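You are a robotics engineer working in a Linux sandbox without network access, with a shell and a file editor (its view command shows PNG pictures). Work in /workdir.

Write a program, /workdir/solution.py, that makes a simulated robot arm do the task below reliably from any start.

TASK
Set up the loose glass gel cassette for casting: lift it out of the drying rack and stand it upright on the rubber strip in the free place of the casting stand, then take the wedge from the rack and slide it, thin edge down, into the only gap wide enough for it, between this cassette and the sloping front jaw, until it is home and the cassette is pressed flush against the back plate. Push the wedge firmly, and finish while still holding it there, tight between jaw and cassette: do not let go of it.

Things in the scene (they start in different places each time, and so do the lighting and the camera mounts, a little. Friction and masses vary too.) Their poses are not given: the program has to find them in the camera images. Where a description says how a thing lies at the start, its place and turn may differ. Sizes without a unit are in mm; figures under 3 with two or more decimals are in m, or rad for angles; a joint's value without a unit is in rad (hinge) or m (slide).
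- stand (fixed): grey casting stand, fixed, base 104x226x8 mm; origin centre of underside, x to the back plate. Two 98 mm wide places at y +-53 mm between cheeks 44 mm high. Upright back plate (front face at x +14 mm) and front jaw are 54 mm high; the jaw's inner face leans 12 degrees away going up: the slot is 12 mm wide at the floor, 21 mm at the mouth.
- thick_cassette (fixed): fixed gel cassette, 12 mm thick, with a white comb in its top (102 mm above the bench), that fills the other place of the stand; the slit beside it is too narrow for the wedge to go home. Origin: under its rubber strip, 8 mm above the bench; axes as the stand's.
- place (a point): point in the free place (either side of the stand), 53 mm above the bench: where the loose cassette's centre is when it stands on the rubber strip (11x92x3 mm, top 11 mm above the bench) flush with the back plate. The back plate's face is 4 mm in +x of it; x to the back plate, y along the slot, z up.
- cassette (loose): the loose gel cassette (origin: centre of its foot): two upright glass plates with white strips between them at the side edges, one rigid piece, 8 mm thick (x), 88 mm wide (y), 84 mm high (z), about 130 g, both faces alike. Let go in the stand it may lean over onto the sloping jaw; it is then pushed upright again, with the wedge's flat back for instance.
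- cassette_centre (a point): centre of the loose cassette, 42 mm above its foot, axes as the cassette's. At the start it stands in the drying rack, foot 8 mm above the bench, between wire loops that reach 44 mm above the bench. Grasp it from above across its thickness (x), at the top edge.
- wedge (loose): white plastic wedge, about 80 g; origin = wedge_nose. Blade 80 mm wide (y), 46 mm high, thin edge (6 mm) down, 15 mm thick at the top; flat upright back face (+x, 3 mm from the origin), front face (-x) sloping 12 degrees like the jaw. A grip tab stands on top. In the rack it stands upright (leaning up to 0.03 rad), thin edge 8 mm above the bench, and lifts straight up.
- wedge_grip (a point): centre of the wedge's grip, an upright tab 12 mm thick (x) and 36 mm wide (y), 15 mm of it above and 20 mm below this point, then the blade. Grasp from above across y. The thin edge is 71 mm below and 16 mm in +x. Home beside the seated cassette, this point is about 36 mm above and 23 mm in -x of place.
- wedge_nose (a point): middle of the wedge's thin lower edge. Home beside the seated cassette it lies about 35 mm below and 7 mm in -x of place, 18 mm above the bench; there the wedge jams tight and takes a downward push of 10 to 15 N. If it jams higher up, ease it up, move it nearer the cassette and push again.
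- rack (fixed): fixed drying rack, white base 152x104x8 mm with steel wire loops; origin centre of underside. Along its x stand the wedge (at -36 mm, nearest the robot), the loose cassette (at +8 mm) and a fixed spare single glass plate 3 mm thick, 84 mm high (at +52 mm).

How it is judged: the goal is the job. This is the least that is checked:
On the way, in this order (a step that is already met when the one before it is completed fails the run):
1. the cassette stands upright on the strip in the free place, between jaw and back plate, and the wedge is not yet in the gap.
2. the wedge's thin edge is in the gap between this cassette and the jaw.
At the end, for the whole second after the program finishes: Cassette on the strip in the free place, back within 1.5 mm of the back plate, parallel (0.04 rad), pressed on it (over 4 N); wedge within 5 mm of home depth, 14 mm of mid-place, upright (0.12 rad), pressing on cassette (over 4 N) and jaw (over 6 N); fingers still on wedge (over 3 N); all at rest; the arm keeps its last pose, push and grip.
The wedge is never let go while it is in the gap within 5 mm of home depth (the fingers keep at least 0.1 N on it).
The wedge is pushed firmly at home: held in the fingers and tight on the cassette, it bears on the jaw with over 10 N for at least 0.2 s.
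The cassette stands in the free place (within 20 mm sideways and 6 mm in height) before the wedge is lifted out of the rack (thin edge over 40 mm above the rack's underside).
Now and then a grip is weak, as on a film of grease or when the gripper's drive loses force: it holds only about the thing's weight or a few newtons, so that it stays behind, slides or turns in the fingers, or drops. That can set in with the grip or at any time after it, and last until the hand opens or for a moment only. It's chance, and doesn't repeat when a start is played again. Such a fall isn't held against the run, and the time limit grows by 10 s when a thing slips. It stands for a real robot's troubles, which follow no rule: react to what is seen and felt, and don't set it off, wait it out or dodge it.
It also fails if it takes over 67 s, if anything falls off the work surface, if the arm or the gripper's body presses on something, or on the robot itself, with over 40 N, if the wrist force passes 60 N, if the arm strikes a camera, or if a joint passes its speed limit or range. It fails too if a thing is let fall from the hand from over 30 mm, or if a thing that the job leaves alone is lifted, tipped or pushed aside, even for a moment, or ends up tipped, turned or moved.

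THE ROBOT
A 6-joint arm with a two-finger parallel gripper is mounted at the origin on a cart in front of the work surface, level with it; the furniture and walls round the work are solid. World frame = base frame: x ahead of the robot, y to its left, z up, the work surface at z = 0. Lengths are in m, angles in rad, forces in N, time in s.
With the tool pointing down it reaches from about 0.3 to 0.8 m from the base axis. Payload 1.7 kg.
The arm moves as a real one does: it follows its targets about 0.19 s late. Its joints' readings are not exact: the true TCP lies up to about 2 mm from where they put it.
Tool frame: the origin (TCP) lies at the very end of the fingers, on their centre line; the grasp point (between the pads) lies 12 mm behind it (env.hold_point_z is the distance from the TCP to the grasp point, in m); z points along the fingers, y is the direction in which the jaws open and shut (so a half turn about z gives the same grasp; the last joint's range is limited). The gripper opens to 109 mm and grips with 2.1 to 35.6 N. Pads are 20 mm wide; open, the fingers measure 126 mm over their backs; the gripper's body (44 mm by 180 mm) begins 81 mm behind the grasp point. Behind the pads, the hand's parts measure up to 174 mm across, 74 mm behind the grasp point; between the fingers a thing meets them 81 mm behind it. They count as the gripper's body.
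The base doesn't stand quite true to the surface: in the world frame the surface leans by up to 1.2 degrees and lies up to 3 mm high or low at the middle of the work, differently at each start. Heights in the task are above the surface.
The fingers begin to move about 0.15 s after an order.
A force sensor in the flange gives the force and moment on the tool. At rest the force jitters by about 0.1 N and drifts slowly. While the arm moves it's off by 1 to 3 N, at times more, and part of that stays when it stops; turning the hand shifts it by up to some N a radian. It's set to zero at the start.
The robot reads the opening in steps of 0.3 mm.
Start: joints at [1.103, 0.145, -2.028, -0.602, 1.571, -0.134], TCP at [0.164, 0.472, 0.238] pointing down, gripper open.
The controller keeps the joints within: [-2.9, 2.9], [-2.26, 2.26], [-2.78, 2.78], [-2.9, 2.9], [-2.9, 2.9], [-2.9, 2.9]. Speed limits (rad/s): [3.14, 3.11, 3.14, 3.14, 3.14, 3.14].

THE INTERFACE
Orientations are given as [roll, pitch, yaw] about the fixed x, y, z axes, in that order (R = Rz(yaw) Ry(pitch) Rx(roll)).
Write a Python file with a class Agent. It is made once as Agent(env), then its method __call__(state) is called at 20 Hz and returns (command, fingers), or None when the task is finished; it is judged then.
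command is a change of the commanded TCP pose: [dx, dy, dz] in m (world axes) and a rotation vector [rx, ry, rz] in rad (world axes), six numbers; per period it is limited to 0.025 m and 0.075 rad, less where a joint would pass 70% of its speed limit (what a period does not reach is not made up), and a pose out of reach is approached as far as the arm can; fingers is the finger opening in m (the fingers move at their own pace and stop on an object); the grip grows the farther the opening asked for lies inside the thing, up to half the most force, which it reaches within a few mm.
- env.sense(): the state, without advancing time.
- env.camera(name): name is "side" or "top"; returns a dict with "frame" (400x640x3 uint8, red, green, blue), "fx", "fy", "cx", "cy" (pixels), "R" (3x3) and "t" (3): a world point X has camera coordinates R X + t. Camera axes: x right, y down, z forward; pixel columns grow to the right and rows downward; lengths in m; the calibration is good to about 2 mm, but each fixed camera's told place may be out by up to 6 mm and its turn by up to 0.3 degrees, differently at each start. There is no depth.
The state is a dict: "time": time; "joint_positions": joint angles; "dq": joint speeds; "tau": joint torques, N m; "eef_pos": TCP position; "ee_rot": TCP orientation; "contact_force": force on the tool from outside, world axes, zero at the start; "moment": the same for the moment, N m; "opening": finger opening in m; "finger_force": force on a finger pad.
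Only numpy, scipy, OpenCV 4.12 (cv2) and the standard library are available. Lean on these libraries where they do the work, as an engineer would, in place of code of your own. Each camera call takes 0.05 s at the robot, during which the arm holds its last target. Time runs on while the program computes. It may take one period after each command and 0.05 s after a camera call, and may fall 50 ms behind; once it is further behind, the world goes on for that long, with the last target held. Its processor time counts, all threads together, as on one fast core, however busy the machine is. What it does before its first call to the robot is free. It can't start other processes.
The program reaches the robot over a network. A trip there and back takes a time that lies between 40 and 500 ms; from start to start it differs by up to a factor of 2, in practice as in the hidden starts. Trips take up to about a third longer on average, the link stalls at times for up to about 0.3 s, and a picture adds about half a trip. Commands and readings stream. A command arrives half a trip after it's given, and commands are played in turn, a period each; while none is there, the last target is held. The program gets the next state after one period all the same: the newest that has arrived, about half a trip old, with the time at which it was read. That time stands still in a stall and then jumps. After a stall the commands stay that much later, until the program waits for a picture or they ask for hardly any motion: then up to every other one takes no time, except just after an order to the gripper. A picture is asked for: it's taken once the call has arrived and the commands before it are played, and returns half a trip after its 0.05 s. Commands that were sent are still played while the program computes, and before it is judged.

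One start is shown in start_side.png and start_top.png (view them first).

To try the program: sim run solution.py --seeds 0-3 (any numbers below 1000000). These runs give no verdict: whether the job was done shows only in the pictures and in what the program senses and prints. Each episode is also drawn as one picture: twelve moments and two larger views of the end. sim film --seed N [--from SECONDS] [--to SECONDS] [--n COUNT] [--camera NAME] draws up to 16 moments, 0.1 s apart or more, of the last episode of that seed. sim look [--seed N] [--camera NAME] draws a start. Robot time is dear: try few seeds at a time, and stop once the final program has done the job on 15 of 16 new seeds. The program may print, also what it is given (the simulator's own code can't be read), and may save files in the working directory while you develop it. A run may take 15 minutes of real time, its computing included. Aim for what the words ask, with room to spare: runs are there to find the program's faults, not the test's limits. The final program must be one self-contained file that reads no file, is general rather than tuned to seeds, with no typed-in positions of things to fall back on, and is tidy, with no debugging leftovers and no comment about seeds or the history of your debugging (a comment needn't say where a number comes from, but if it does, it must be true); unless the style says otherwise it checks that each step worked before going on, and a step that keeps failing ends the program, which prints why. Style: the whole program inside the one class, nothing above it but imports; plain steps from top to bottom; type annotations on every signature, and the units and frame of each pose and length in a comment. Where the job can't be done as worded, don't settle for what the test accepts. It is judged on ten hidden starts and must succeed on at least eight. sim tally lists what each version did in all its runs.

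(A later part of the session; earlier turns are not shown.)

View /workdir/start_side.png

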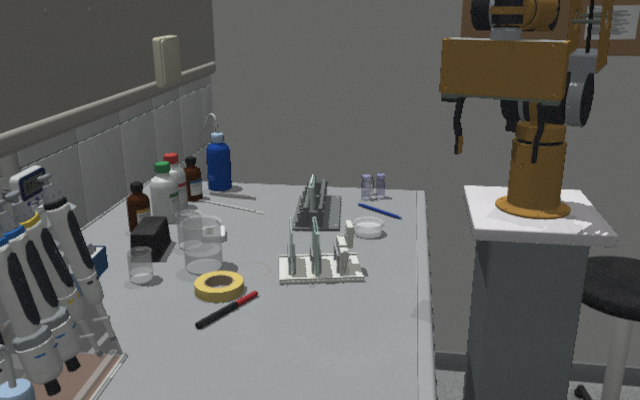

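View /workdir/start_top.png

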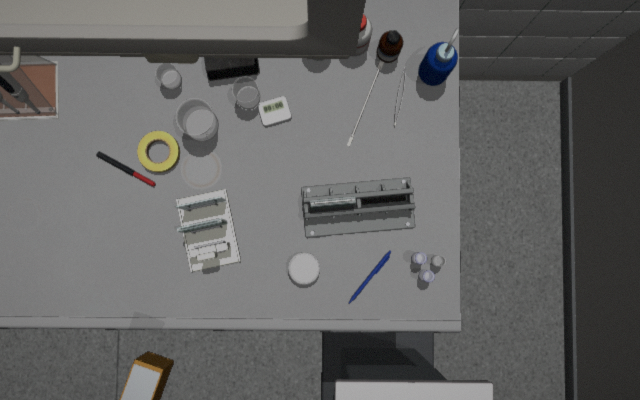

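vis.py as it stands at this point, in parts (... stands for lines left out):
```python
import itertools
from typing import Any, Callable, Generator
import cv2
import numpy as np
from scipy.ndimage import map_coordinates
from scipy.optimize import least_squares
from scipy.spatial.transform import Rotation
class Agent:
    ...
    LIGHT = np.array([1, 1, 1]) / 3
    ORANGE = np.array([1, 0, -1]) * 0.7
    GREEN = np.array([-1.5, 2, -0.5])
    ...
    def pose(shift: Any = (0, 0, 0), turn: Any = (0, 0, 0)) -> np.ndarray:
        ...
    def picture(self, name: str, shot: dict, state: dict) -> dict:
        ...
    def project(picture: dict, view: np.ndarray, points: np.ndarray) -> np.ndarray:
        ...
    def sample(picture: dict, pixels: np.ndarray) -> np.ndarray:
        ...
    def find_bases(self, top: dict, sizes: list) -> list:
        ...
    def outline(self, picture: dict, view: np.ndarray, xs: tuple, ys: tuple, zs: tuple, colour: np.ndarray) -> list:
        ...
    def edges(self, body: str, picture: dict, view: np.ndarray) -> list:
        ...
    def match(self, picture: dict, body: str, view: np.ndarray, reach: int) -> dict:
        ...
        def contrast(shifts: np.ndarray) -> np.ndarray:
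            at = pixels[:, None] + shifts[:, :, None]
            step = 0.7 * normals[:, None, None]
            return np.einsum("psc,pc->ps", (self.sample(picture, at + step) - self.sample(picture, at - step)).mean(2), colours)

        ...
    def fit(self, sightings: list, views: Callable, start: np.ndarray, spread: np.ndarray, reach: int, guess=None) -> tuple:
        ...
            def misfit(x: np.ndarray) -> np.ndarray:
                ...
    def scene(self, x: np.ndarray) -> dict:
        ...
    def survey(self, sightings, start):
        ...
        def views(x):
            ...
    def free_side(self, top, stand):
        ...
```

```bash
cd /workdir; cat > solution.py <<'E'
import itertools
from typing import Any, Callable, Generator

import cv2
import numpy as np
from scipy.optimize import least_squares
from scipy.spatial.transform import Rotation


class Agent:
    """Stands the loose gel cassette in the casting stand and wedges it against the back plate.

    Lengths are in mm, angles in rad, forces in N, times in s; only the robot's own interface is in m.
    A pose is a 4x4 matrix. Frames: world, tool, rack, stand, cassette and wedge as the task gives them,
    and "place": the stand's frame shifted along y to the middle of the free place, z = 0 on the bench.
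    """

    Steps = Generator[tuple, None, Any]  # yields one (command, fingers) per period

    RATE = 20  # periods per s
    TRIES = 4  # per step
    WIDTH = {"cassette": 8.0, "wedge": 36.0}  # mm between the pads when it is held
    CARRY = 128.0  # mm, height of a carried thing's origin above the bench: clears the comb even after a slide
    LOOPS = 36.0  # mm, lift out of the rack at which a thing leaves the wire loops
    STRIP = 11.0  # mm, top of the rubber strip above the bench
    HOME = 18.0  # mm, the wedge's thin edge above the bench when it is home
    PUSH = 15.0  # N, final downward push on the wedge

    # Weights (red, green, blue) of the colour that changes across an edge; ANY stands for a change of any kind.
    LIGHT = np.array([1.0, 1.0, 1.0]) / 3
    ORANGE = np.array([0.7, 0.0, -0.7])
    GREEN = np.array([-1.5, 2.0, -0.5])
    ANY = np.zeros(3)

    def __init__(self, env: Any) -> None:
        self.env = env
        self.state: dict = {}
        self.stale = 0  # periods since a new reading arrived
        self.aim = np.eye(4)  # where the tool has been sent (world, mm)
        self.opening = 30.0  # mm, asked of the fingers
        self.zero = np.zeros(3)  # N, world: the force reading without contact
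        self.side = 1  # sign of the free place's y in the stand's frame
        self.scene: dict = {}  # poses found by the survey (mm), see scene_poses
        self.place = np.eye(4)  # world, mm
        self.hold = np.eye(4)  # the tool in the held thing's frame (mm)
        down = self.pose(turn=(np.pi, 0, 0))
        self.grasp = {  # the tool in each thing's frame (mm); on the wedge the fingertips overhang the blade's top
            "cassette": self.pose((0, 0, 57), (0, 0, np.pi / 2)) @ down,
            "wedge": self.pose((-14, 0, 52)) @ down,
        }
        self.steps = self.job()

    def __call__(self, state: dict) -> tuple | None:
        self.stale = self.stale + 1 if state["time"] == self.state.get("time") else 0
        self.state = state
        try:
            return next(self.steps, None)
        except RuntimeError as reason:
            self.say(f"giving up: {reason}")
            return None

    # ------------------------------------------------------------------ the job

    def job(self) -> Steps:
        yield from self.survey()
        upright = yield from self.set_cassette()
        yield from self.set_wedge(upright)

    def survey(self) -> Steps:
        """Finds rack, stand and cassette, and corrects both cameras by showing them the hand over each fixture."""
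        self.aim = self.tool()
        top, side = self.look("top"), self.look("side")
        rack, stand = self.find_bases(top, [(152, 104), (104, 226)])
        guess = np.r_[np.zeros(15), rack, stand, 0]
        rough = self.scene_poses(guess)
        self.side = self.free_side(top, rough["stand"])
        sightings = list(itertools.product((top, side), ("rack", "stand", "cassette")))
        # The tool 125 mm above the bench: over the free place (stand frame), then over the cassette (rack frame).
        for spot in (rough["stand"] @ self.pose((0, 53 * self.side, 68)), rough["rack"] @ self.pose((8, 0, 68))):
            yield from self.move([(spot @ self.grasp["cassette"], 400)])
            yield from self.rest()
            sightings += [(self.look("top"), "hand"), (self.look("side"), "hand")]
        self.scene = self.fit_scene(sightings, guess)
        self.place = self.scene["stand"] @ self.pose((0, 53 * self.side, 0))
        self.say(f"the free place is the {'left' if self.side > 0 else 'right'} one")

    def set_cassette(self) -> Steps:
        """Takes the cassette from the rack to the strip. Returns whether it stayed upright there."""
        for _ in range(self.TRIES):
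            onward = [(self.at(4, self.CARRY), 380), (self.at(4, 63), 200)]  # to the slot's mouth
            carried = yield from self.pick("cassette", onward)
            if carried:
                yield from self.lower_cassette()
            yield from self.back_off("wedge" if carried else "cassette")
            lean = self.see_in_place("cassette")
            if lean is not None:
                self.say(f"the cassette is in its place, leaning {lean:.2f} rad")
                return abs(lean) < 0.06
            if not self.see_in_rack("cassette"):
                raise RuntimeError("the cassette stands neither in the stand nor in the rack")
        raise RuntimeError("the cassette keeps slipping out of the fingers")

    def lower_cassette(self) -> Steps:
        """Lowers the cassette down the middle of the slot and onto the strip, just clear of the back plate."""
        for _ in range(self.TRIES):
            yield from self.settle()
            yield from self.tare()
            for x, z, speed in ((4, 38, 16), (8.5, self.STRIP + 4, 20), (8.5, self.STRIP - 7, 4)):
                touched = yield from self.glide(self.at(x, z), speed, 2 if speed < 10 else 4)
                if touched or self.empty("cassette"):
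                    break
            foot = self.held_height()  # mm above the bench; it reads high by as much as the cassette has slid
            if foot < 40 or self.empty("cassette"):
                if touched:
                    self.place = self.place @ self.pose((0, 0, np.clip(foot - self.STRIP, -6, 1)))
                    self.say(f"the cassette touched down {foot - self.STRIP:+.1f} mm from where the strip was seen")
                return
            self.say("the cassette met the slot's rim")
            yield from self.move([(self.at(4, self.CARRY) @ self.hold, 200)])
            yield from self.move([(self.at(4, self.CARRY) @ self.pose(turn=(0, 0, -0.6)) @ self.hold, 200)])
            yield from self.measure_hold("cassette")  # turned, so that the side camera sees its face
            yield from self.move([(self.at(4, self.CARRY) @ self.hold, 200)])
            yield from self.move([(self.at(4, 63) @ self.hold, 200)])
        raise RuntimeError("the cassette does not go into the slot")

    def set_wedge(self, upright: bool) -> Steps:
        """Takes the wedge from the rack, slides it into the gap and keeps pushing it home."""
        front = -4 if upright else -36  # mm, place x at which the thin edge comes down clear of the cassette
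        nearer = 0.0  # mm, place x: extra shift towards the cassette
        held = yield from self.pick("wedge", [(self.at(front, self.CARRY), 380)])
        for _ in range(self.TRIES + 1):
            if held:
                yield from self.measure_hold("wedge")
                yield from self.enter_gap(front, nearer)
            elif self.see_in_place("wedge") is not None:
                yield from self.grip("wedge", self.at(3, self.HOME + 2))
            elif self.see_in_rack("wedge"):
                held = yield from self.pick("wedge", [(self.at(front, self.CARRY), 380)])
                continue
            else:
                raise RuntimeError("the wedge stands neither in the gap nor in the rack")
            if (yield from self.push_home()):
                return
            held = not self.empty("wedge")
            if held:
                self.say(f"the wedge jams {self.held_height() - self.HOME:.1f} mm above home; easing it out")
                nearer = min(nearer + 0.7, 1.5)
                yield from self.move([(self.at(-2, 60) @ self.hold, 60), (self.at(front, self.CARRY) @ self.hold, 150)])
            else:
                yield from self.back_off("wedge")
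        raise RuntimeError("the wedge does not go home")

    def enter_gap(self, front: float, nearer: float) -> Steps:
        """Comes down at place x = front (mm), rights the cassette with the wedge's back and follows the gap's middle."""
        if self.empty("wedge"):
            return
        if front < -10:
            yield from self.move([(self.at(front, 62) @ self.hold, 200), (self.at(-2, 61) @ self.hold, 30)])
        else:
            yield from self.move([(self.at(-2.5, 61) @ self.hold, 150)])
        yield from self.settle()
        yield from self.tare()
        for x, z in ((-1.5, 48), (1.8 + nearer, self.HOME + 6)):
            if (yield from self.glide(self.at(x, z), 13, 5)) or self.empty("wedge"):
                return

    def push_home(self) -> Steps:
        """Builds up the push while keeping the sideways force small. Returns whether the wedge is tight at home."""
        firm = 0  # periods for which the push has stood
        for _ in range(12 * self.RATE):
            force = self.force()
            if self.empty("wedge") or self.held_height() > 46 or self.held_height() < self.HOME - 14:
                return False
            step = np.zeros(3)  # mm, place frame
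            firm = firm + 1 if force[2] > self.PUSH - (1.5 if firm else 0) and abs(force[0]) < 5 else 0
            if firm > 0.8 * self.RATE:
                break
            if not firm and self.stale < 2:
                step[:2] = np.clip(0.014 * (force[:2] - np.clip(force[:2], -1, 1)), -0.15, 0.15)
                step[2] = -np.clip(0.012 * (self.PUSH + 4 - force[2]), -0.1, 0.16)
                # Sliding, the wedge follows the gap's middle. Jammed, the arm bends towards +x unless led back.
                step[0] += step[2] * (-0.1 if force[2] < 6 else 0.7)
            yield from self.nudge(self.place[:3, :3] @ step)
        if self.weak():  # the fingers have slid down the tab and push on the blade's top, 46 mm above the thin edge
            self.hold[2, 3] = 46
        above = self.held_height() - self.HOME  # mm
        if above > 4 or self.force()[2] < self.PUSH - 3:
            return False
        self.say(f"done: wedge {above:+.1f} mm from home, force {np.round(self.force(), 1)} N, "
                 f"grip {self.state['finger_force']:.1f} N")
        return True

    # ------------------------------------------------------------------ handling

    def at(self, x: float, z: float) -> np.ndarray:
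        """World pose (mm) of an upright thing with its origin at x, z (mm, place frame) in the middle of the place."""
        return self.place @ self.pose((x, 0, z))

    def grip(self, thing: str, where: np.ndarray) -> Steps:
        """Opens the fingers, comes down on the thing at where (world, mm) and closes them."""
        self.opening = self.WIDTH[thing] + 22
        goal = where @ self.grasp[thing]  # world, mm
        over = self.pose((0, 0, max(self.aim[2, 3] - goal[2, 3], 0))) @ goal  # world, mm
        yield from self.move([(over, 380)])
        yield from self.move([(goal, 150)])
        yield from self.settle()
        yield from self.tare()
        self.opening = 0.0
        yield from self.wait(0.4)
        for _ in range(self.RATE):
            if self.state["finger_force"] > 12:
                break
            yield from self.order()
        self.hold = self.grasp[thing].copy()
        self.hold[2, 3] = (np.linalg.inv(where) @ self.tool())[2, 3]

    def pick(self, thing: str, onward: list) -> Steps:
        """Lifts the thing out of the rack and carries it on through [(its world pose in mm, mm/s)].

        Returns whether it is still held; if not, the hand waits open over the rack.
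        """
        where = self.scene[thing]

        def slipping() -> bool:
            lifted = (np.linalg.inv(where @ self.hold) @ self.aim)[2, 3] > -self.LOOPS
            return self.empty(thing) or (self.weak() and lifted)

        for _ in range(self.TRIES):
            yield from self.grip(thing, where)
            lift = self.scene["rack"][:3, 2] * (self.CARRY - 8)  # world, mm
            legs = [(self.pose(lift) @ where, 200)] + onward
            if (yield from self.move([(goal @ self.hold, speed) for goal, speed in legs], slipping)):
                return True
            yield from self.rest()
            if self.empty(thing):
                self.say(f"the {thing} slipped out of the fingers")
                yield from self.back_off(thing)
                return False
            self.say(f"the grip on the {thing} is weak; setting it back to grip anew")
            yield from self.tare()
            yield from self.glide(where @ self.hold, 15, 4)
            self.opening = self.WIDTH[thing] + 22
            yield from self.wait(0.5)
        raise RuntimeError(f"no firm grip on the {thing}")

    def back_off(self, thing: str) -> Steps:
        """Opens the fingers, rises, and waits over the thing's spot in the rack, leaving both cameras a clear view."""
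        self.opening = max(self.opening, 1000 * self.state["opening"] + 18)
        yield from self.wait(0.4)
        goal = self.pose((0, 0, 80)) @ self.scene[thing] @ self.grasp[thing]  # world, mm
        up = self.pose((0, 0, max(goal[2, 3] - self.aim[2, 3], 0))) @ self.aim  # world, mm
        yield from self.move([(up, 200)])
        self.opening = self.WIDTH[thing] + 22
        yield from self.move([(goal, 380)])
        yield from self.rest()

    def measure_hold(self, thing: str) -> Steps:
        """Looks whether the thing has slid or turned between the pads, and if so corrects the hold."""
        yield from self.rest()
        if self.empty(thing):
            return
        picture = self.look("side")
        pads = self.pose((0, 0, -1000 * self.env.hold_point_z))  # tool frame, mm

        def in_tool(x: np.ndarray) -> np.ndarray:
            """The thing's pose in the tool frame for a slide along tool x and z (mm) and a turn about the pads."""
            return pads @ self.pose((x[0], 0, x[1]), (0, x[2], 0)) @ np.linalg.inv(self.hold @ pads)

        def views(x: np.ndarray) -> list:
            return [self.scene["side"] @ picture["told"] @ picture["hand"] @ in_tool(x)]

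        guesses = [np.array([0, slide, turn]) for slide in (0, 8, 16, 24) for turn in np.linspace(-0.4, 0.4, 11)]
        x, score = self.locate(picture, thing, views, guesses, np.array([1.5, 6, 0.1]), 3)
        moved = np.linalg.norm((self.hold @ in_tool(x))[:3, 3])  # mm, of the thing's origin
        if score > 0.3 and (moved > 3.5 or abs(x[2]) > 0.08):
            self.say(f"the {thing} has slid {x[1]:.0f} mm and turned {x[2]:.2f} rad in the fingers")
            self.hold = np.linalg.inv(in_tool(x))

    # ------------------------------------------------------------------ feeling

    def tool(self) -> np.ndarray:
        """The tool's measured pose (world, mm)."""
        return self.pose(1000 * self.state["eef_pos"], Rotation.from_euler("xyz", self.state["ee_rot"]).as_rotvec())

    def held_height(self) -> float:
        """Height of the held thing's origin (mm, place frame)."""
        return (np.linalg.inv(self.place) @ self.tool() @ np.linalg.inv(self.hold))[2, 3]

    def force(self) -> np.ndarray:
        """Force on the tool since the last tare (N, place frame)."""
        return self.place[:3, :3].T @ (self.state["contact_force"] - self.zero)

    def empty(self, thing: str) -> bool:
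        return 1000 * self.state["opening"] < 0.6 * self.WIDTH[thing]

    def weak(self) -> bool:
        return self.state["finger_force"] < 10

    def tare(self) -> Steps:
        readings = []
        for _ in range(3):
            readings.append(self.state["contact_force"])
            yield from self.order()
        self.zero = np.mean(readings, 0)

    def say(self, text: str) -> None:
        print(f"{self.state['time']:5.1f} s  {text}")

    # ------------------------------------------------------------------ moving

    @staticmethod
    def pose(shift: Any = (0, 0, 0), turn: Any = (0, 0, 0)) -> np.ndarray:
        """Pose from a shift (mm) and a rotation vector (rad), both in the parent frame."""
        matrix = np.eye(4)
        matrix[:3, :3] = cv2.Rodrigues(np.array(turn, float))[0]
        matrix[:3, 3] = shift
        return matrix

    @staticmethod
    def between(start: np.ndarray, goal: np.ndarray) -> np.ndarray:
        """Shift (mm) and rotation vector (rad), world axes, from one world pose to another."""
        return np.r_[goal[:3, 3] - start[:3, 3], Rotation.from_matrix(goal[:3, :3] @ start[:3, :3].T).as_rotvec()]

    def order(self, shift: Any = (0, 0, 0), turn: Any = (0, 0, 0)) -> Steps:
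        """One period's command: shift (mm) and turn (rad) in world axes."""
        yield np.r_[np.array(shift) / 1000, turn], self.opening / 1000

    def nudge(self, shift: Any, turn: Any = (0, 0, 0)) -> Steps:
        """Moves the aim by shift (mm) and turn (rad), world axes, in one period."""
        self.aim[:3, 3] += shift
        self.aim[:3, :3] = self.pose(turn=turn)[:3, :3] @ self.aim[:3, :3]
        yield from self.order(shift, turn)

    def wait(self, seconds: float) -> Steps:
        for _ in range(round(seconds * self.RATE)):
            yield from self.order()

    def move(self, legs: list, abort: Callable[[], bool] | None = None) -> Steps:
        """Runs smoothly through [(tool pose in the world in mm, top speed in mm/s)]. Returns False if aborted."""
        plan = np.zeros((20 * self.RATE, 6))
        start, begin, end = self.aim, 0, 0
        for goal, speed in legs:
            change = self.between(start, goal)
            travel, angle = np.linalg.norm(change[:3]) / speed, np.linalg.norm(change[3:])  # s, rad
            seconds = max(np.pi / 2 * travel, 1.2 * np.sqrt(travel), np.pi / 2 * angle / 1.35, 0.01)
            count = int(np.ceil(seconds * self.RATE))
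            begin = end - min(count, end - begin) // 4  # a leg starts as the one before it fades out
            end = begin + count
            plan[begin:end] += np.outer(np.diff(-np.cos(np.linspace(0, np.pi, count + 1)) / 2), change)
            start = goal
        for step in plan[:end]:
            if abort is not None and abort():
                return False
            yield from self.nudge(step[:3], step[3:])
        return True

    def rest(self) -> Steps:
        """Waits until the arm has caught up with its aim and stands still."""
        yield from self.wait(0.4)
        for _ in range(self.RATE):
            if np.abs(self.state["dq"]).max() < 0.012 and np.linalg.norm(self.between(self.tool(), self.aim)[:3]) < 6:
                return
            yield from self.order()

    def settle(self) -> Steps:
        """Makes up the millimetre or two by which joint friction leaves the tool short of its aim."""
        yield from self.rest()
        short = 0.7 * self.between(self.tool(), self.aim)
        yield from self.order(short[:3], short[3:])
        yield from self.rest()

    def glide(self, where: np.ndarray, speed: float, limit: float) -> Steps:
        """Moves the held thing straight to where (world, mm) at speed (mm/s), giving way to sideways force.

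        Returns True if it stopped on something that pushes up with more than limit (N).
        """
        way = self.between(self.aim, where @ self.hold)[:3]  # world, mm
        count = max(1, round(np.linalg.norm(way) / speed * self.RATE))
        for _ in range(count):
            while self.stale >= 2:
                yield from self.order()
            if self.force()[2] > limit:
                yield from self.wait(0.25)  # the sensor is off while the arm moves; a real contact stays
                if self.force()[2] > limit + 1:
                    return True
            force = self.force()
            give = np.clip(0.012 * (force - np.clip(force, -2, 2)), -0.12, 0.12) * (1, 1, 0)  # mm, place frame
            yield from self.nudge(way / count + self.place[:3, :3] @ give)
        return False

    # ------------------------------------------------------------------ seeing

    def look(self, camera: str) -> dict:
        """A picture, with the world's pose in the camera's frame as told (mm) and the tool's pose (world, mm)."""
        shot = self.env.camera(camera)
        self.state = self.env.sense()
        told = np.eye(4)
        told[:3, :3], told[:3, 3] = shot["R"], 1000 * np.array(shot["t"])
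        return {"camera": camera, "rgb": shot["frame"].astype(np.float32), "told": told, "hand": self.tool(),
                "focal": np.array([shot["fx"], shot["fy"]]), "centre": np.array([shot["cx"], shot["cy"]])}

    def see_in_place(self, thing: str) -> float | None:
        """The lean (rad about place y) of the thing in the free place, or None if the top camera sees none there."""
        picture = self.look("top")
        origin = self.at(9, self.STRIP) if thing == "cassette" else self.at(3, self.HOME)  # world, mm

        def views(x: np.ndarray) -> list:
            """x: shift along place x and y (mm) and lean (rad)."""
            return [self.scene["top"] @ picture["told"] @ origin @ self.pose((x[0], x[1], 0), (0, x[2], 0))]

        leans = np.linspace(0, -0.3, 7) if thing == "cassette" else [0]
        x, score = self.locate(picture, thing, views, [np.array([0, 0, a]) for a in leans], np.array([1, 3, 0.03]), 1)
        return x[2] if score > 0.4 else None

    def see_in_rack(self, thing: str) -> bool:
        """Whether the side camera sees the thing where it stood in the rack."""
        picture = self.look("side")

        def views(x: np.ndarray) -> list:
            """x: shift along the thing's x and y (mm)."""
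            return [self.scene["side"] @ picture["told"] @ self.scene[thing] @ self.pose((x[0], x[1], 0))]

        return self.locate(picture, thing, views, [np.zeros(2)], np.array([1, 2]), 1)[1] > 0.3

    def free_side(self, top: dict, stand: np.ndarray) -> int:
        """The side of the stand (world pose, mm) whose slot is dark, and so empty."""
        strip = np.stack(np.meshgrid(np.arange(4, 13), np.arange(20, 87), 75), -1)[:, :, 0]  # mm, stand frame
        left, right = (self.sample(top, self.project(top, top["told"] @ stand, strip * (1, s, 1))).mean()
                       for s in (1, -1))
        return 1 if left < right else -1

    def find_bases(self, top: dict, sizes: list) -> list:
        """Rough [x, y (mm), yaw (rad)] in the world of base plates of the given sizes (mm), by their four edges."""
        cell = 2  # mm
        centre = np.array([520, 220, 8])  # mm, world: middle of the searched part of the bench, at a plate's height
        grid = np.stack(np.meshgrid(np.arange(-230, 230, cell), np.arange(-440, 440, cell), 0, indexing="ij"), -1)[:, :, 0]
        mean = np.full((1, 3), 1 / 12)
        best = [(-1.0, np.zeros(3))] * len(sizes)
        for yaw in np.linspace(-0.54, 0.54, 37):
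            frame = self.pose(centre, (0, 0, yaw))  # world, mm
            flat = np.log(self.sample(top, self.project(top, top["told"] @ frame, grid)) + 10)
            across_x = np.minimum(cv2.transform(np.abs(cv2.Sobel(flat, -1, 0, 1)), mean), 0.15)
            across_y = np.minimum(cv2.transform(np.abs(cv2.Sobel(flat, -1, 1, 0)), mean), 0.15)
            for k, size in enumerate(sizes):
                a, b = round(size[0] / 2 / cell), round(size[1] / 2 / cell)
                ends = cv2.blur(np.maximum(across_x - across_y, 0), (2 * b + 1, 1))
                sides = cv2.blur(np.maximum(across_y - across_x, 0), (1, 2 * a + 1))
                score = ends[2 * a:, b:-b] * ends[:-2 * a, b:-b] * sides[a:-a, 2 * b:] * sides[a:-a, :-2 * b]
                i, j = np.unravel_index(score.argmax(), score.shape)
                if score[i, j] > best[k][0]:
                    best[k] = (score[i, j], np.r_[(frame[:3, :3] @ grid[i + a, j + b] + centre)[:2], yaw])
        return [found for _, found in best]

    def scene_poses(self, x: np.ndarray) -> dict:
        """Poses (mm) from the scene's parameters: each camera's error in its own frame, the things in the world.

        x: top and side camera errors (shift, turn), the bench's height between the fixtures and its two slopes,
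        x, y and yaw of the rack and of the stand on the bench, and the cassette's y in the rack.
        """
        middle = np.r_[(x[15:17] + x[18:20]) / 2, 0]  # world, mm
        bench = self.pose(middle + (0, 0, x[12]), (x[13], x[14], 0)) @ self.pose(-middle)
        rack = bench @ self.pose((x[15], x[16], 0), (0, 0, x[17]))
        return {"top": self.pose(x[0:3], x[3:6]), "side": self.pose(x[6:9], x[9:12]), "rack": rack,
                "stand": bench @ self.pose((x[18], x[19], 0), (0, 0, x[20])),
                "cassette": rack @ self.pose((8, x[21], 8)),
                "wedge": rack @ self.pose((-36, 0, 8), (0, -0.025, 0))}  # its tab's weight leans it on the front loop

    def fit_scene(self, sightings: list, guess: np.ndarray) -> dict:
        """The scene's poses (see scene_poses) that explain all [(picture, body)] sightings together."""
        spread = np.r_[np.tile([3.5] * 3 + [0.003] * 3, 2), 3, 0.012, 0.012, np.tile([30, 30, 0.1], 2), 4]  # mm, rad

        def views(x: np.ndarray) -> list:
            poses = self.scene_poses(x)
            return [poses[p["camera"]] @ p["told"] @ (p["hand"] if body == "hand" else poses[body])
                    for p, body in sightings]

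        reaches = [0 if body == "cassette" else 9 for _, body in sightings]  # pixels
        x, scores = self.fit(sightings, views, guess, spread, reaches)
        for (picture, body), score in zip(sightings, scores):
            if score < 0.15:
                raise RuntimeError(f"the {picture['camera']} camera does not make out the {body}")
        return self.scene_poses(x)

    def locate(self, picture: dict, thing: str, views: Callable[[np.ndarray], list], guesses: list,
               spread: np.ndarray, reach: int) -> tuple:
        """Fits the thing, starting from the best of the guesses. Returns the parameters and the score (0 to 1)."""
        scores = [self.match(picture, thing, views(guess)[0], reach)["score"] for guess in guesses]
        x, (score,) = self.fit([(picture, thing)], views, guesses[np.argmax(scores)], spread, [reach])
        return x, score

    def fit(self, sightings: list, views: Callable[[np.ndarray], list], guess: np.ndarray, spread: np.ndarray,
            reaches: list) -> tuple:
        """Parameters within about spread of guess that put the bodies' edges on those in the pictures, and scores.

        views(parameters) gives, for each sighting, the body's pose in the camera's frame (mm).
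        """
        def misfit(scaled: np.ndarray, matches: list) -> np.ndarray:
            return np.concatenate([scaled] + [
                m["weights"] * ((self.project(picture, view, m["points"]) - m["pixels"]) * m["normals"]).sum(1)
                for (picture, _), view, m in zip(sightings, views(guess + scaled * spread), matches)])

        scaled = np.zeros(len(guess))
        for loss, searches in (("soft_l1", reaches), ("cauchy", [1] * len(reaches)), ("cauchy", [0] * len(reaches))):
            matches = [self.match(picture, body, view, reach) for (picture, body), view, reach
                       in zip(sightings, views(guess + scaled * spread), searches)]
            scaled = least_squares(misfit, scaled, args=(matches,), loss=loss, f_scale=1.5, ftol=1e-3, max_nfev=12).x
        return guess + scaled * spread, [m["score"] for m in matches]

    def match(self, picture: dict, body: str, view: np.ndarray, reach: int) -> dict:
        """Finds the body's edges near where view (camera frame, mm) puts them, all shifted by up to reach pixels."""
        pieces = []
        for a, b, inside, colour in self.edges(body, picture, view):
            pa, pb, pi = self.project(picture, view, np.array([a, b, inside], float))
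            length = np.linalg.norm(pb - pa) + 1e-6  # pixels
            normal = np.array([pa[1] - pb[1], pb[0] - pa[0]]) / length
            normal *= np.sign(normal @ (pi - pa))
            cuts = np.linspace(a, b, 2 + int(length / 14))
            pieces += [(np.linspace(c, d, 12)[1:-1], normal, colour, min(length / 8, 1)) for c, d in zip(cuts, cuts[1:])]
        points, normals, colours, sizes = map(np.array, zip(*pieces))
        pixels = self.project(picture, view, points)

        def contrast(shifts: np.ndarray) -> np.ndarray:
            """Colour step across each piece of edge, for each shift (pixels)."""
            spots, across = pixels[:, None] + shifts[:, :, None], 0.7 * normals[:, None, None]
            steps = (self.sample(picture, spots + across) - self.sample(picture, spots - across)).mean(2)
            signed = np.einsum("psc,pc->ps", steps, colours)
            return np.where(colours.any(1)[:, None], signed, np.linalg.norm(steps, axis=2))

        shifts = np.array(list(itertools.product(range(-reach, reach + 1), repeat=2)), float)
        scores = sizes @ np.tanh(contrast(shifts[None]) / 20) / sizes.sum()
        shift = shifts[scores.argmax()]
        offsets = np.linspace(-1.8, 1.8, 19)  # pixels across the edge
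        profiles = contrast(shift + offsets[None, :, None] * normals[:, None])
        peaks = profiles.max(1)
        crests = np.maximum(profiles - 0.7 * peaks[:, None], 0) + 1e-9
        offset = crests @ offsets / crests.sum(1)
        weights = (peaks > 5) * (np.abs(offset) < 1.4) * np.sqrt(sizes) * np.minimum(peaks / 20, 1) / 0.3
        return {"points": points.mean(1), "normals": normals, "weights": weights, "score": scores.max(),
                "pixels": pixels.mean(1) + shift + offset[:, None] * normals}

    def edges(self, body: str, picture: dict, view: np.ndarray) -> list:
        """Edges to look for: (end, end, a point on the side with more of the colour, colour); mm, the body's frame.

        Sizes that the task does not give were measured in the cameras' pictures.
        """
        top = picture["camera"] == "top"
        eye = np.linalg.inv(view)[:3, 3]  # the camera in the body's frame (mm)
        found = []
        if body == "hand" and top:  # the white lid of the gripper's body, inside its orange rim
            for s in (-1, 1):
                found.append(((-17, 84.5 * s, -182.5), (17, 84.5 * s, -182.5), (0, 0, -182.5), -self.ORANGE))
                found += [((19.5 * s, 35 * u, -182.5), (19.5 * s, 82 * u, -182.5), (0, 0, -182.5), -self.ORANGE)
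                          for u in (-1, 1)]
        elif body == "hand":  # the orange face towards the camera, and the body's upright ends
            x = 22 * np.sign(eye[0])
            found += [((x, -86, z), (x, 86, z), (x, 0, -140), self.ORANGE) for z in (-100, -182.5)]
            ends = self.outline(picture, view, self.box((-22, 22), (-89.7, 89.7), (-106, -176)), self.ORANGE)
            found += [edge for edge in ends if edge[0][2] != edge[1][2]]
        elif body == "rack":  # the white base, whose long sides carry a low rim, and the spare plate
            for s in (-1, 1):
                found.append(((76 * s, -46, 8), (76 * s, 46, 8), (0, 0, 8), self.LIGHT))
                found.append(((-74, 52 * s, 11), (74, 52 * s, 11), (0, 0, 11), self.LIGHT))
            if not top:
                found.append(((-74, 52, 0), (74, 52, 0), (0, 0, 8), self.LIGHT))
                found += self.outline(picture, view, self.box((50.5, 53.5), (-44, 44), (8, 92)), self.GREEN)
                found += self.outline(picture, view, self.box((4, 12), (-44, 44), (8, 92)), self.GREEN)
        elif body == "stand" and top:  # the four screw heads and the slot's dark mouth
            for x, y, (u, v) in itertools.product((-46, 42), (-98, 98), ((4, 0), (-4, 0), (0, 4), (0, -4))):
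                found.append(((x + u - v / 3, y + v - u / 3, 9), (x + u + v / 3, y + v + u / 3, 9), (x, y, 9), self.LIGHT))
            for x, s in ((-7.6, -1), (-7.6, 1), (14.3, self.side)):
                found.append(((x, 10 * s, 54), (x, 96 * s, 54), (3, 0, 54), -self.LIGHT))
        elif body == "stand":  # the base's near end, the near cheek's top, the slot's mouth and the thick cassette
            found.append(((-52, 113, 8), (-24, 113, 8), (-36, 0, 8), self.LIGHT))
            found.append(((-52, 113, 0), (48, 113, 0), (0, 113, 8), -self.LIGHT))
            found += [((-4, y, 44), (12, y, 44), (4, 106, 44), self.LIGHT) for y in (102, 110)]
            found += [((x, 10, 54), (x, 108, 54), (3, 60, 54), -self.LIGHT) for x in (-7.6, 14)]
            found += self.outline(picture, view, self.box((2, 14), (-9 * self.side, -97 * self.side), (58, 95)), self.GREEN)
        elif body == "cassette" and top:  # its bright top, against its own darker faces
            x, y = 4 * np.sign(eye[0] + 0.1), 44 * np.sign(eye[1])
            found.append(((-3, y, 84), (3, y, 84), (0, 0, 84), self.LIGHT))
            found.append(((x, -40, 84), (x, 40, 84), (0, 0, 84), self.LIGHT))
            found += self.outline(picture, view, self.box((-4, 4), (-44, 44), (43, 84)), self.GREEN)
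        elif body == "cassette":
            found += self.outline(picture, view, self.box((-4, 4), (-44, 44), (0, 84)), self.GREEN)
        elif body == "wedge" and top:  # the white tops of tab and blade
            found += self.outline(picture, view, self.box((-22, -10), (-18, 18), (86,)), self.LIGHT)[:4]
            for s in (-1, 1):
                found.append(((-12, 22 * s, 46), (-12, 39 * s, 46), (0, 0, 46), self.LIGHT))
                found.append(((-11, 40 * s, 46), (2, 40 * s, 46), (0, 0, 46), self.LIGHT))
        else:  # the wedge's blade, and the bright top of the blade's near end
            blade = np.r_[self.box((-12, 3), (-40, 40), (46,)), self.box((-3, 3), (-40, 40), (0,))]
            found += self.outline(picture, view, blade, self.ANY, True)
            y = 40 * np.sign(eye[1])
            found.append(((-11, y, 46), (2, y, 46), (0, 0, 46), self.LIGHT))
        return found

    @staticmethod
    def box(xs: tuple, ys: tuple, zs: tuple) -> np.ndarray:
        """Corners of a box (mm, the body's frame)."""
        return np.array(list(itertools.product(xs, ys, zs)), float)

    def outline(self, picture: dict, view: np.ndarray, corners: np.ndarray, colour: np.ndarray, foot: bool = False) -> list:
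        """Silhouette edges (see edges) of a convex body's corners (mm, its frame); its lowest ones only if foot."""
        order = cv2.convexHull(self.project(picture, view, corners).astype(np.float32), returnPoints=False)[:, 0]
        low = np.inf if foot or np.ptp(corners[:, 2]) == 0 else corners[:, 2].min()
        return [(a, b, corners.mean(0), colour) for a, b in zip(corners[order], corners[np.roll(order, 1)])
                if not a[2] == b[2] == low]

    @staticmethod
    def project(picture: dict, view: np.ndarray, points: np.ndarray) -> np.ndarray:
        """Pixels of points (mm, a body's frame); view is the body's pose in the camera's frame (mm)."""
        seen = points @ view[:3, :3].T + view[:3, 3]
        return seen[..., :2] / seen[..., 2:] * picture["focal"] + picture["centre"]

    @staticmethod
    def sample(picture: dict, pixels: np.ndarray) -> np.ndarray:
        """The picture's colours at places between its pixels."""
        flat = pixels.reshape(len(pixels), -1, 2).astype(np.float32)
        colours = cv2.remap(picture["rgb"], flat, None, cv2.INTER_LINEAR, borderMode=cv2.BORDER_REPLICATE)
        return colours.reshape(*pixels.shape[:-1], 3)
E
cat > off.py <<'E'
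import pickle,sys,time,glob,numpy as np,cv2,itertools
from solution import Agent
np.set_printoptions(precision=2,suppress=True,linewidth=220)
class Env:
    hold_point_z=.0115
    def camera(s,n): assert n==s.cur[0],(n,s.cur[0]); return s.cur[1]
    def sense(s): return s.cur[2]
class T(Agent):
    def fit(s,sg,views,*a):
        r=Agent.fit(s,sg,views,*a); s.last=r; s.lv=[(p,b,v) for (p,b),v in zip(sg,views(r[0]))]; return r
def load(n):
    d=pickle.load(open(n,'rb'));e=Env();A=T(e);P=[]
    for i in d['I']: e.cur=i;P.append(A.look(i[0]))
    r,s=A.find_bases(P[0],[(152,104),(104,226)]);g=np.r_[np.zeros(15),r,s,0];A.side=A.free_side(P[0],A.scene_poses(g)['stand'])
    sg=list(itertools.product(P[:2],('rack','stand','cassette')))+[(p,'hand') for p in P[2:6]]
    t=time.time();A.scene=A.fit_scene(sg,g);A.t=time.time()-t;A.place=A.scene['stand']@A.pose((0,53*A.side,0))
    return d,e,A,P
def draw(A,items,h=45,k=4,c=None):
    p,b,v=items[0]
    c=(A.project(p,v,np.array([0,0,40.])) if c is None else np.array(c)).astype(int);x0,y0=c[0]-h,c[1]-h
    im=cv2.resize(p['rgb'][y0:y0+2*h,x0:x0+2*h,::-1].astype(np.uint8),None,fx=k,fy=k,interpolation=cv2.INTER_CUBIC)
    for p,b,v in items:
        for a,c,_,_ in A.edges(b,p,v):
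            u=(A.project(p,v,np.array([a,c],float))-[x0,y0]+.5)*k-.5
            cv2.line(im,*[tuple(np.round(q).astype(int)) for q in u],(0,0,255),1)
    return im
if __name__=='__main__':
  rows=[]
  for n in sorted(glob.glob('log/r*.pkl')):
    d,e,A,P=load(n);x,sc=A.last;print(n,round(A.t,2),x[12],x[13:15]*1e3,x[21],np.array(sc),*[(np.linalg.inv(d['world'][k])@A.scene[k])[:3,3] for k in('rack','stand')])
    I=d['I']
    if len(I)<11: continue
    row=[];out=[]
    def t(f,th,i,dr=False):
        e.cur=I[i];f(th);out.append(f"{A.last[1][0]:.2f}")
        if dr:row.append(draw(A,A.lv));out.append(str(A.last[0]))
    tops=[i for i in range(6,len(I)) if I[i][0]=='top'];k=tops[1] if n.endswith('4748.pkl') else tops[0]
    out.append('c.place +/-');t(A.see_in_place,'cassette',k,1);t(A.see_in_place,'cassette',0)
    out.append('w.place -/-');t(A.see_in_place,'wedge',k);t(A.see_in_place,'wedge',0)
    out.append('c.rack +/+/-');t(A.see_in_rack,'cassette',1);t(A.see_in_rack,'cassette',5);t(A.see_in_rack,'cassette',k-1)
    out.append('w.rack +/+/-');t(A.see_in_rack,'wedge',1);t(A.see_in_rack,'wedge',k-1,1);t(A.see_in_rack,'wedge',len(I)-2)
    e.cur=I[-5 if n.endswith('4748.pkl') else -4];A.state=e.cur[2];A.hold=A.pose((-16.5,0,50))@A.pose(turn=(np.pi,0,0));A.aim=A.tool();t0=time.time();list(A.measure_hold('wedge'));out+=['hold',str(A.last[0]),f"{A.last[1][0]:.2f} {time.time()-t0:.2f}s"];row.append(draw(A,A.lv))
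    print('    ',*out);rows.append(np.hstack(row))
  while len(rows)%2:rows.append(rows[0]*0)
  cv2.imwrite('m.png',np.vstack([np.hstack(rows[i:i+2]) for i in range(0,len(rows),2)]))
E
OMP_NUM_THREADS=1 python3 off.py
```

View /workdir/m.png

```text
log/r1736_4953.pkl 0.17 0.931583415834883 [ 2.9  14.87] 0.8015866854743996 [0.78 0.96 0.43 0.28 0.6  0.42 0.49 0.87 0.81 0.86] [0.4  0.12 0.33] [-0.2   0.14  0.11]
     c.place +/- 0.41 [-0.04 -1.11 -0.  ] 0.31 w.place -/- 0.20 0.05 c.rack +/+/- 0.43 0.46 -0.06 w.rack +/+/- 0.72 0.68 [0.82 2.02] 0.73 hold [0.52 0.66 0.  ] 0.75 0.05s
log/r1781_4852.pkl 0.15 -0.4370048392271706 [ -8.77 -16.33] -0.2935612115955055 [0.93 0.97 0.62 0.54 0.67 0.38 0.72 0.75 0.44 0.78] [-0.65  0.6  -4.65] [-0.58 -0.27  2.  ]
 24.0 s  the wedge has slid 14 mm and turned 0.15 rad in the fingers
     c.place +/- 0.59 [ 0.12 -2.53  0.01] 0.38 w.place -/- 0.10 0.09 c.rack +/+/- 0.50 0.41 0.01 w.rack +/+/- 0.90 0.75 [  0.56 -12.91] 0.71 hold [-0.74 13.88  0.15] 0.53 0.05s
log/r1993_4748.pkl 0.18 -1.451941105318948 [ 0.53 25.03] -0.11145392726999731 [0.74 0.95 0.77 0.33 0.63 0.49 0.46 0.88 0.86 0.86] [0.09 0.03 6.92] [-0.51  0.26  6.23]
     c.place +/- 0.80 [-0.02 -0.29 -0.01] 0.35 w.place -/- 0.15 0.06 c.rack +/+/- 0.50 0.54 0.03 w.rack +/+/- 0.61 0.64 [-1.22  3.41] 0.62 hold [-2.14 -2.    0.03] 0.71 0.05s
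log/r2009_4882.pkl 0.19 -1.7196770367149288 [ 3.61 -9.64] -3.2914012853265047 [0.97 0.97 0.72 0.25 0.58 0.41 0.48 0.75 0.82 0.79] [-0.64  0.05  0.4 ] [-0.21  0.33  0.33]
 26.4 s  the wedge has slid 12 mm and turned 0.11 rad in the fingers
     c.place +/- 0.84 [-0.17 -0.92 -0.01] 0.32 w.place -/- 0.02 -0.02 c.rack +/+/- 0.41 0.45 -0.05 w.rack +/+/- 0.58 0.43 [ 0.39 -0.35] 0.78 hold [-1.11 12.01  0.11] 0.58 0.05s
log/r2020_4971.pkl 0.14 -1.3935870467451699 [-4.96 -1.72] -2.3484441655036927 [0.85 0.99 0.58 0.51 0.73 0.36 0.76 0.73 0.7  0.76] [-0.4   0.8  -4.55] [-0.2  -0.53  1.88]
 23.8 s  the wedge has slid 19 mm and turned 0.45 rad in the fingers
     c.place +/- 0.55 [-0.02 -1.69 -0.  ] 0.31 w.place -/- -0.04 -0.14 c.rack +/+/- 0.50 0.54 -0.03 w.rack +/+/- 0.81 0.78 [-1.34 -9.09] 0.73 hold [-8.78 19.29  0.45] 0.62 0.05s
log/r2023_5106.pkl 0.21 1.4170302783163506 [11.38 12.46] -1.9007821856563645 [0.74 0.98 0.49 0.39 0.46 0.49 0.49 0.76 0.8  0.78] [-0.09 -0.36  2.6 ] [ 0.13 -0.35 -2.33]
     c.place +/- 0.56 [-0.15  0.16 -0.01] 0.30 w.place -/- 0.08 0.11 c.rack +/+/- 0.49 0.52 0.02 w.rack +/+/- 0.79 0.75 [-0.33 12.55] 0.57 hold [ 0.76 -0.62 -0.01] 0.46 0.04s
log/r2065_5127.pkl 0.14 1.1842998546539414 [-8.64 -1.4 ] 1.1675064500315377 [0.98 0.97 0.78 0.54 0.64 0.45 0.79 0.83 0.7  0.86] [-0.3   0.82  1.7 ] [-0.05 -0.04  8.07]
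log/r2102_4898.pkl 0.16 -2.095052663462789 [28.83 -2.96] -1.5409419230371704 [0.98 0.97 0.71 0.48 0.45 0.49 0.54 0.92 0.79 0.89] [-2.19 -0.92  7.1 ] [ 0.12 -0.79 -5.4 ]
 29.3 s  the wedge has slid 7 mm and turned -0.16 rad in the fingers
     c.place +/- 0.83 [-0.25  3.42 -0.02] 0.28 w.place -/- 0.19 0.22 c.rack +/+/- 0.53 0.56 0.02 w.rack +/+/- 0.54 0.54 [0.67 0.1 ] 0.51 hold [ 1.81  6.65 -0.16] 0.67 0.05s
```

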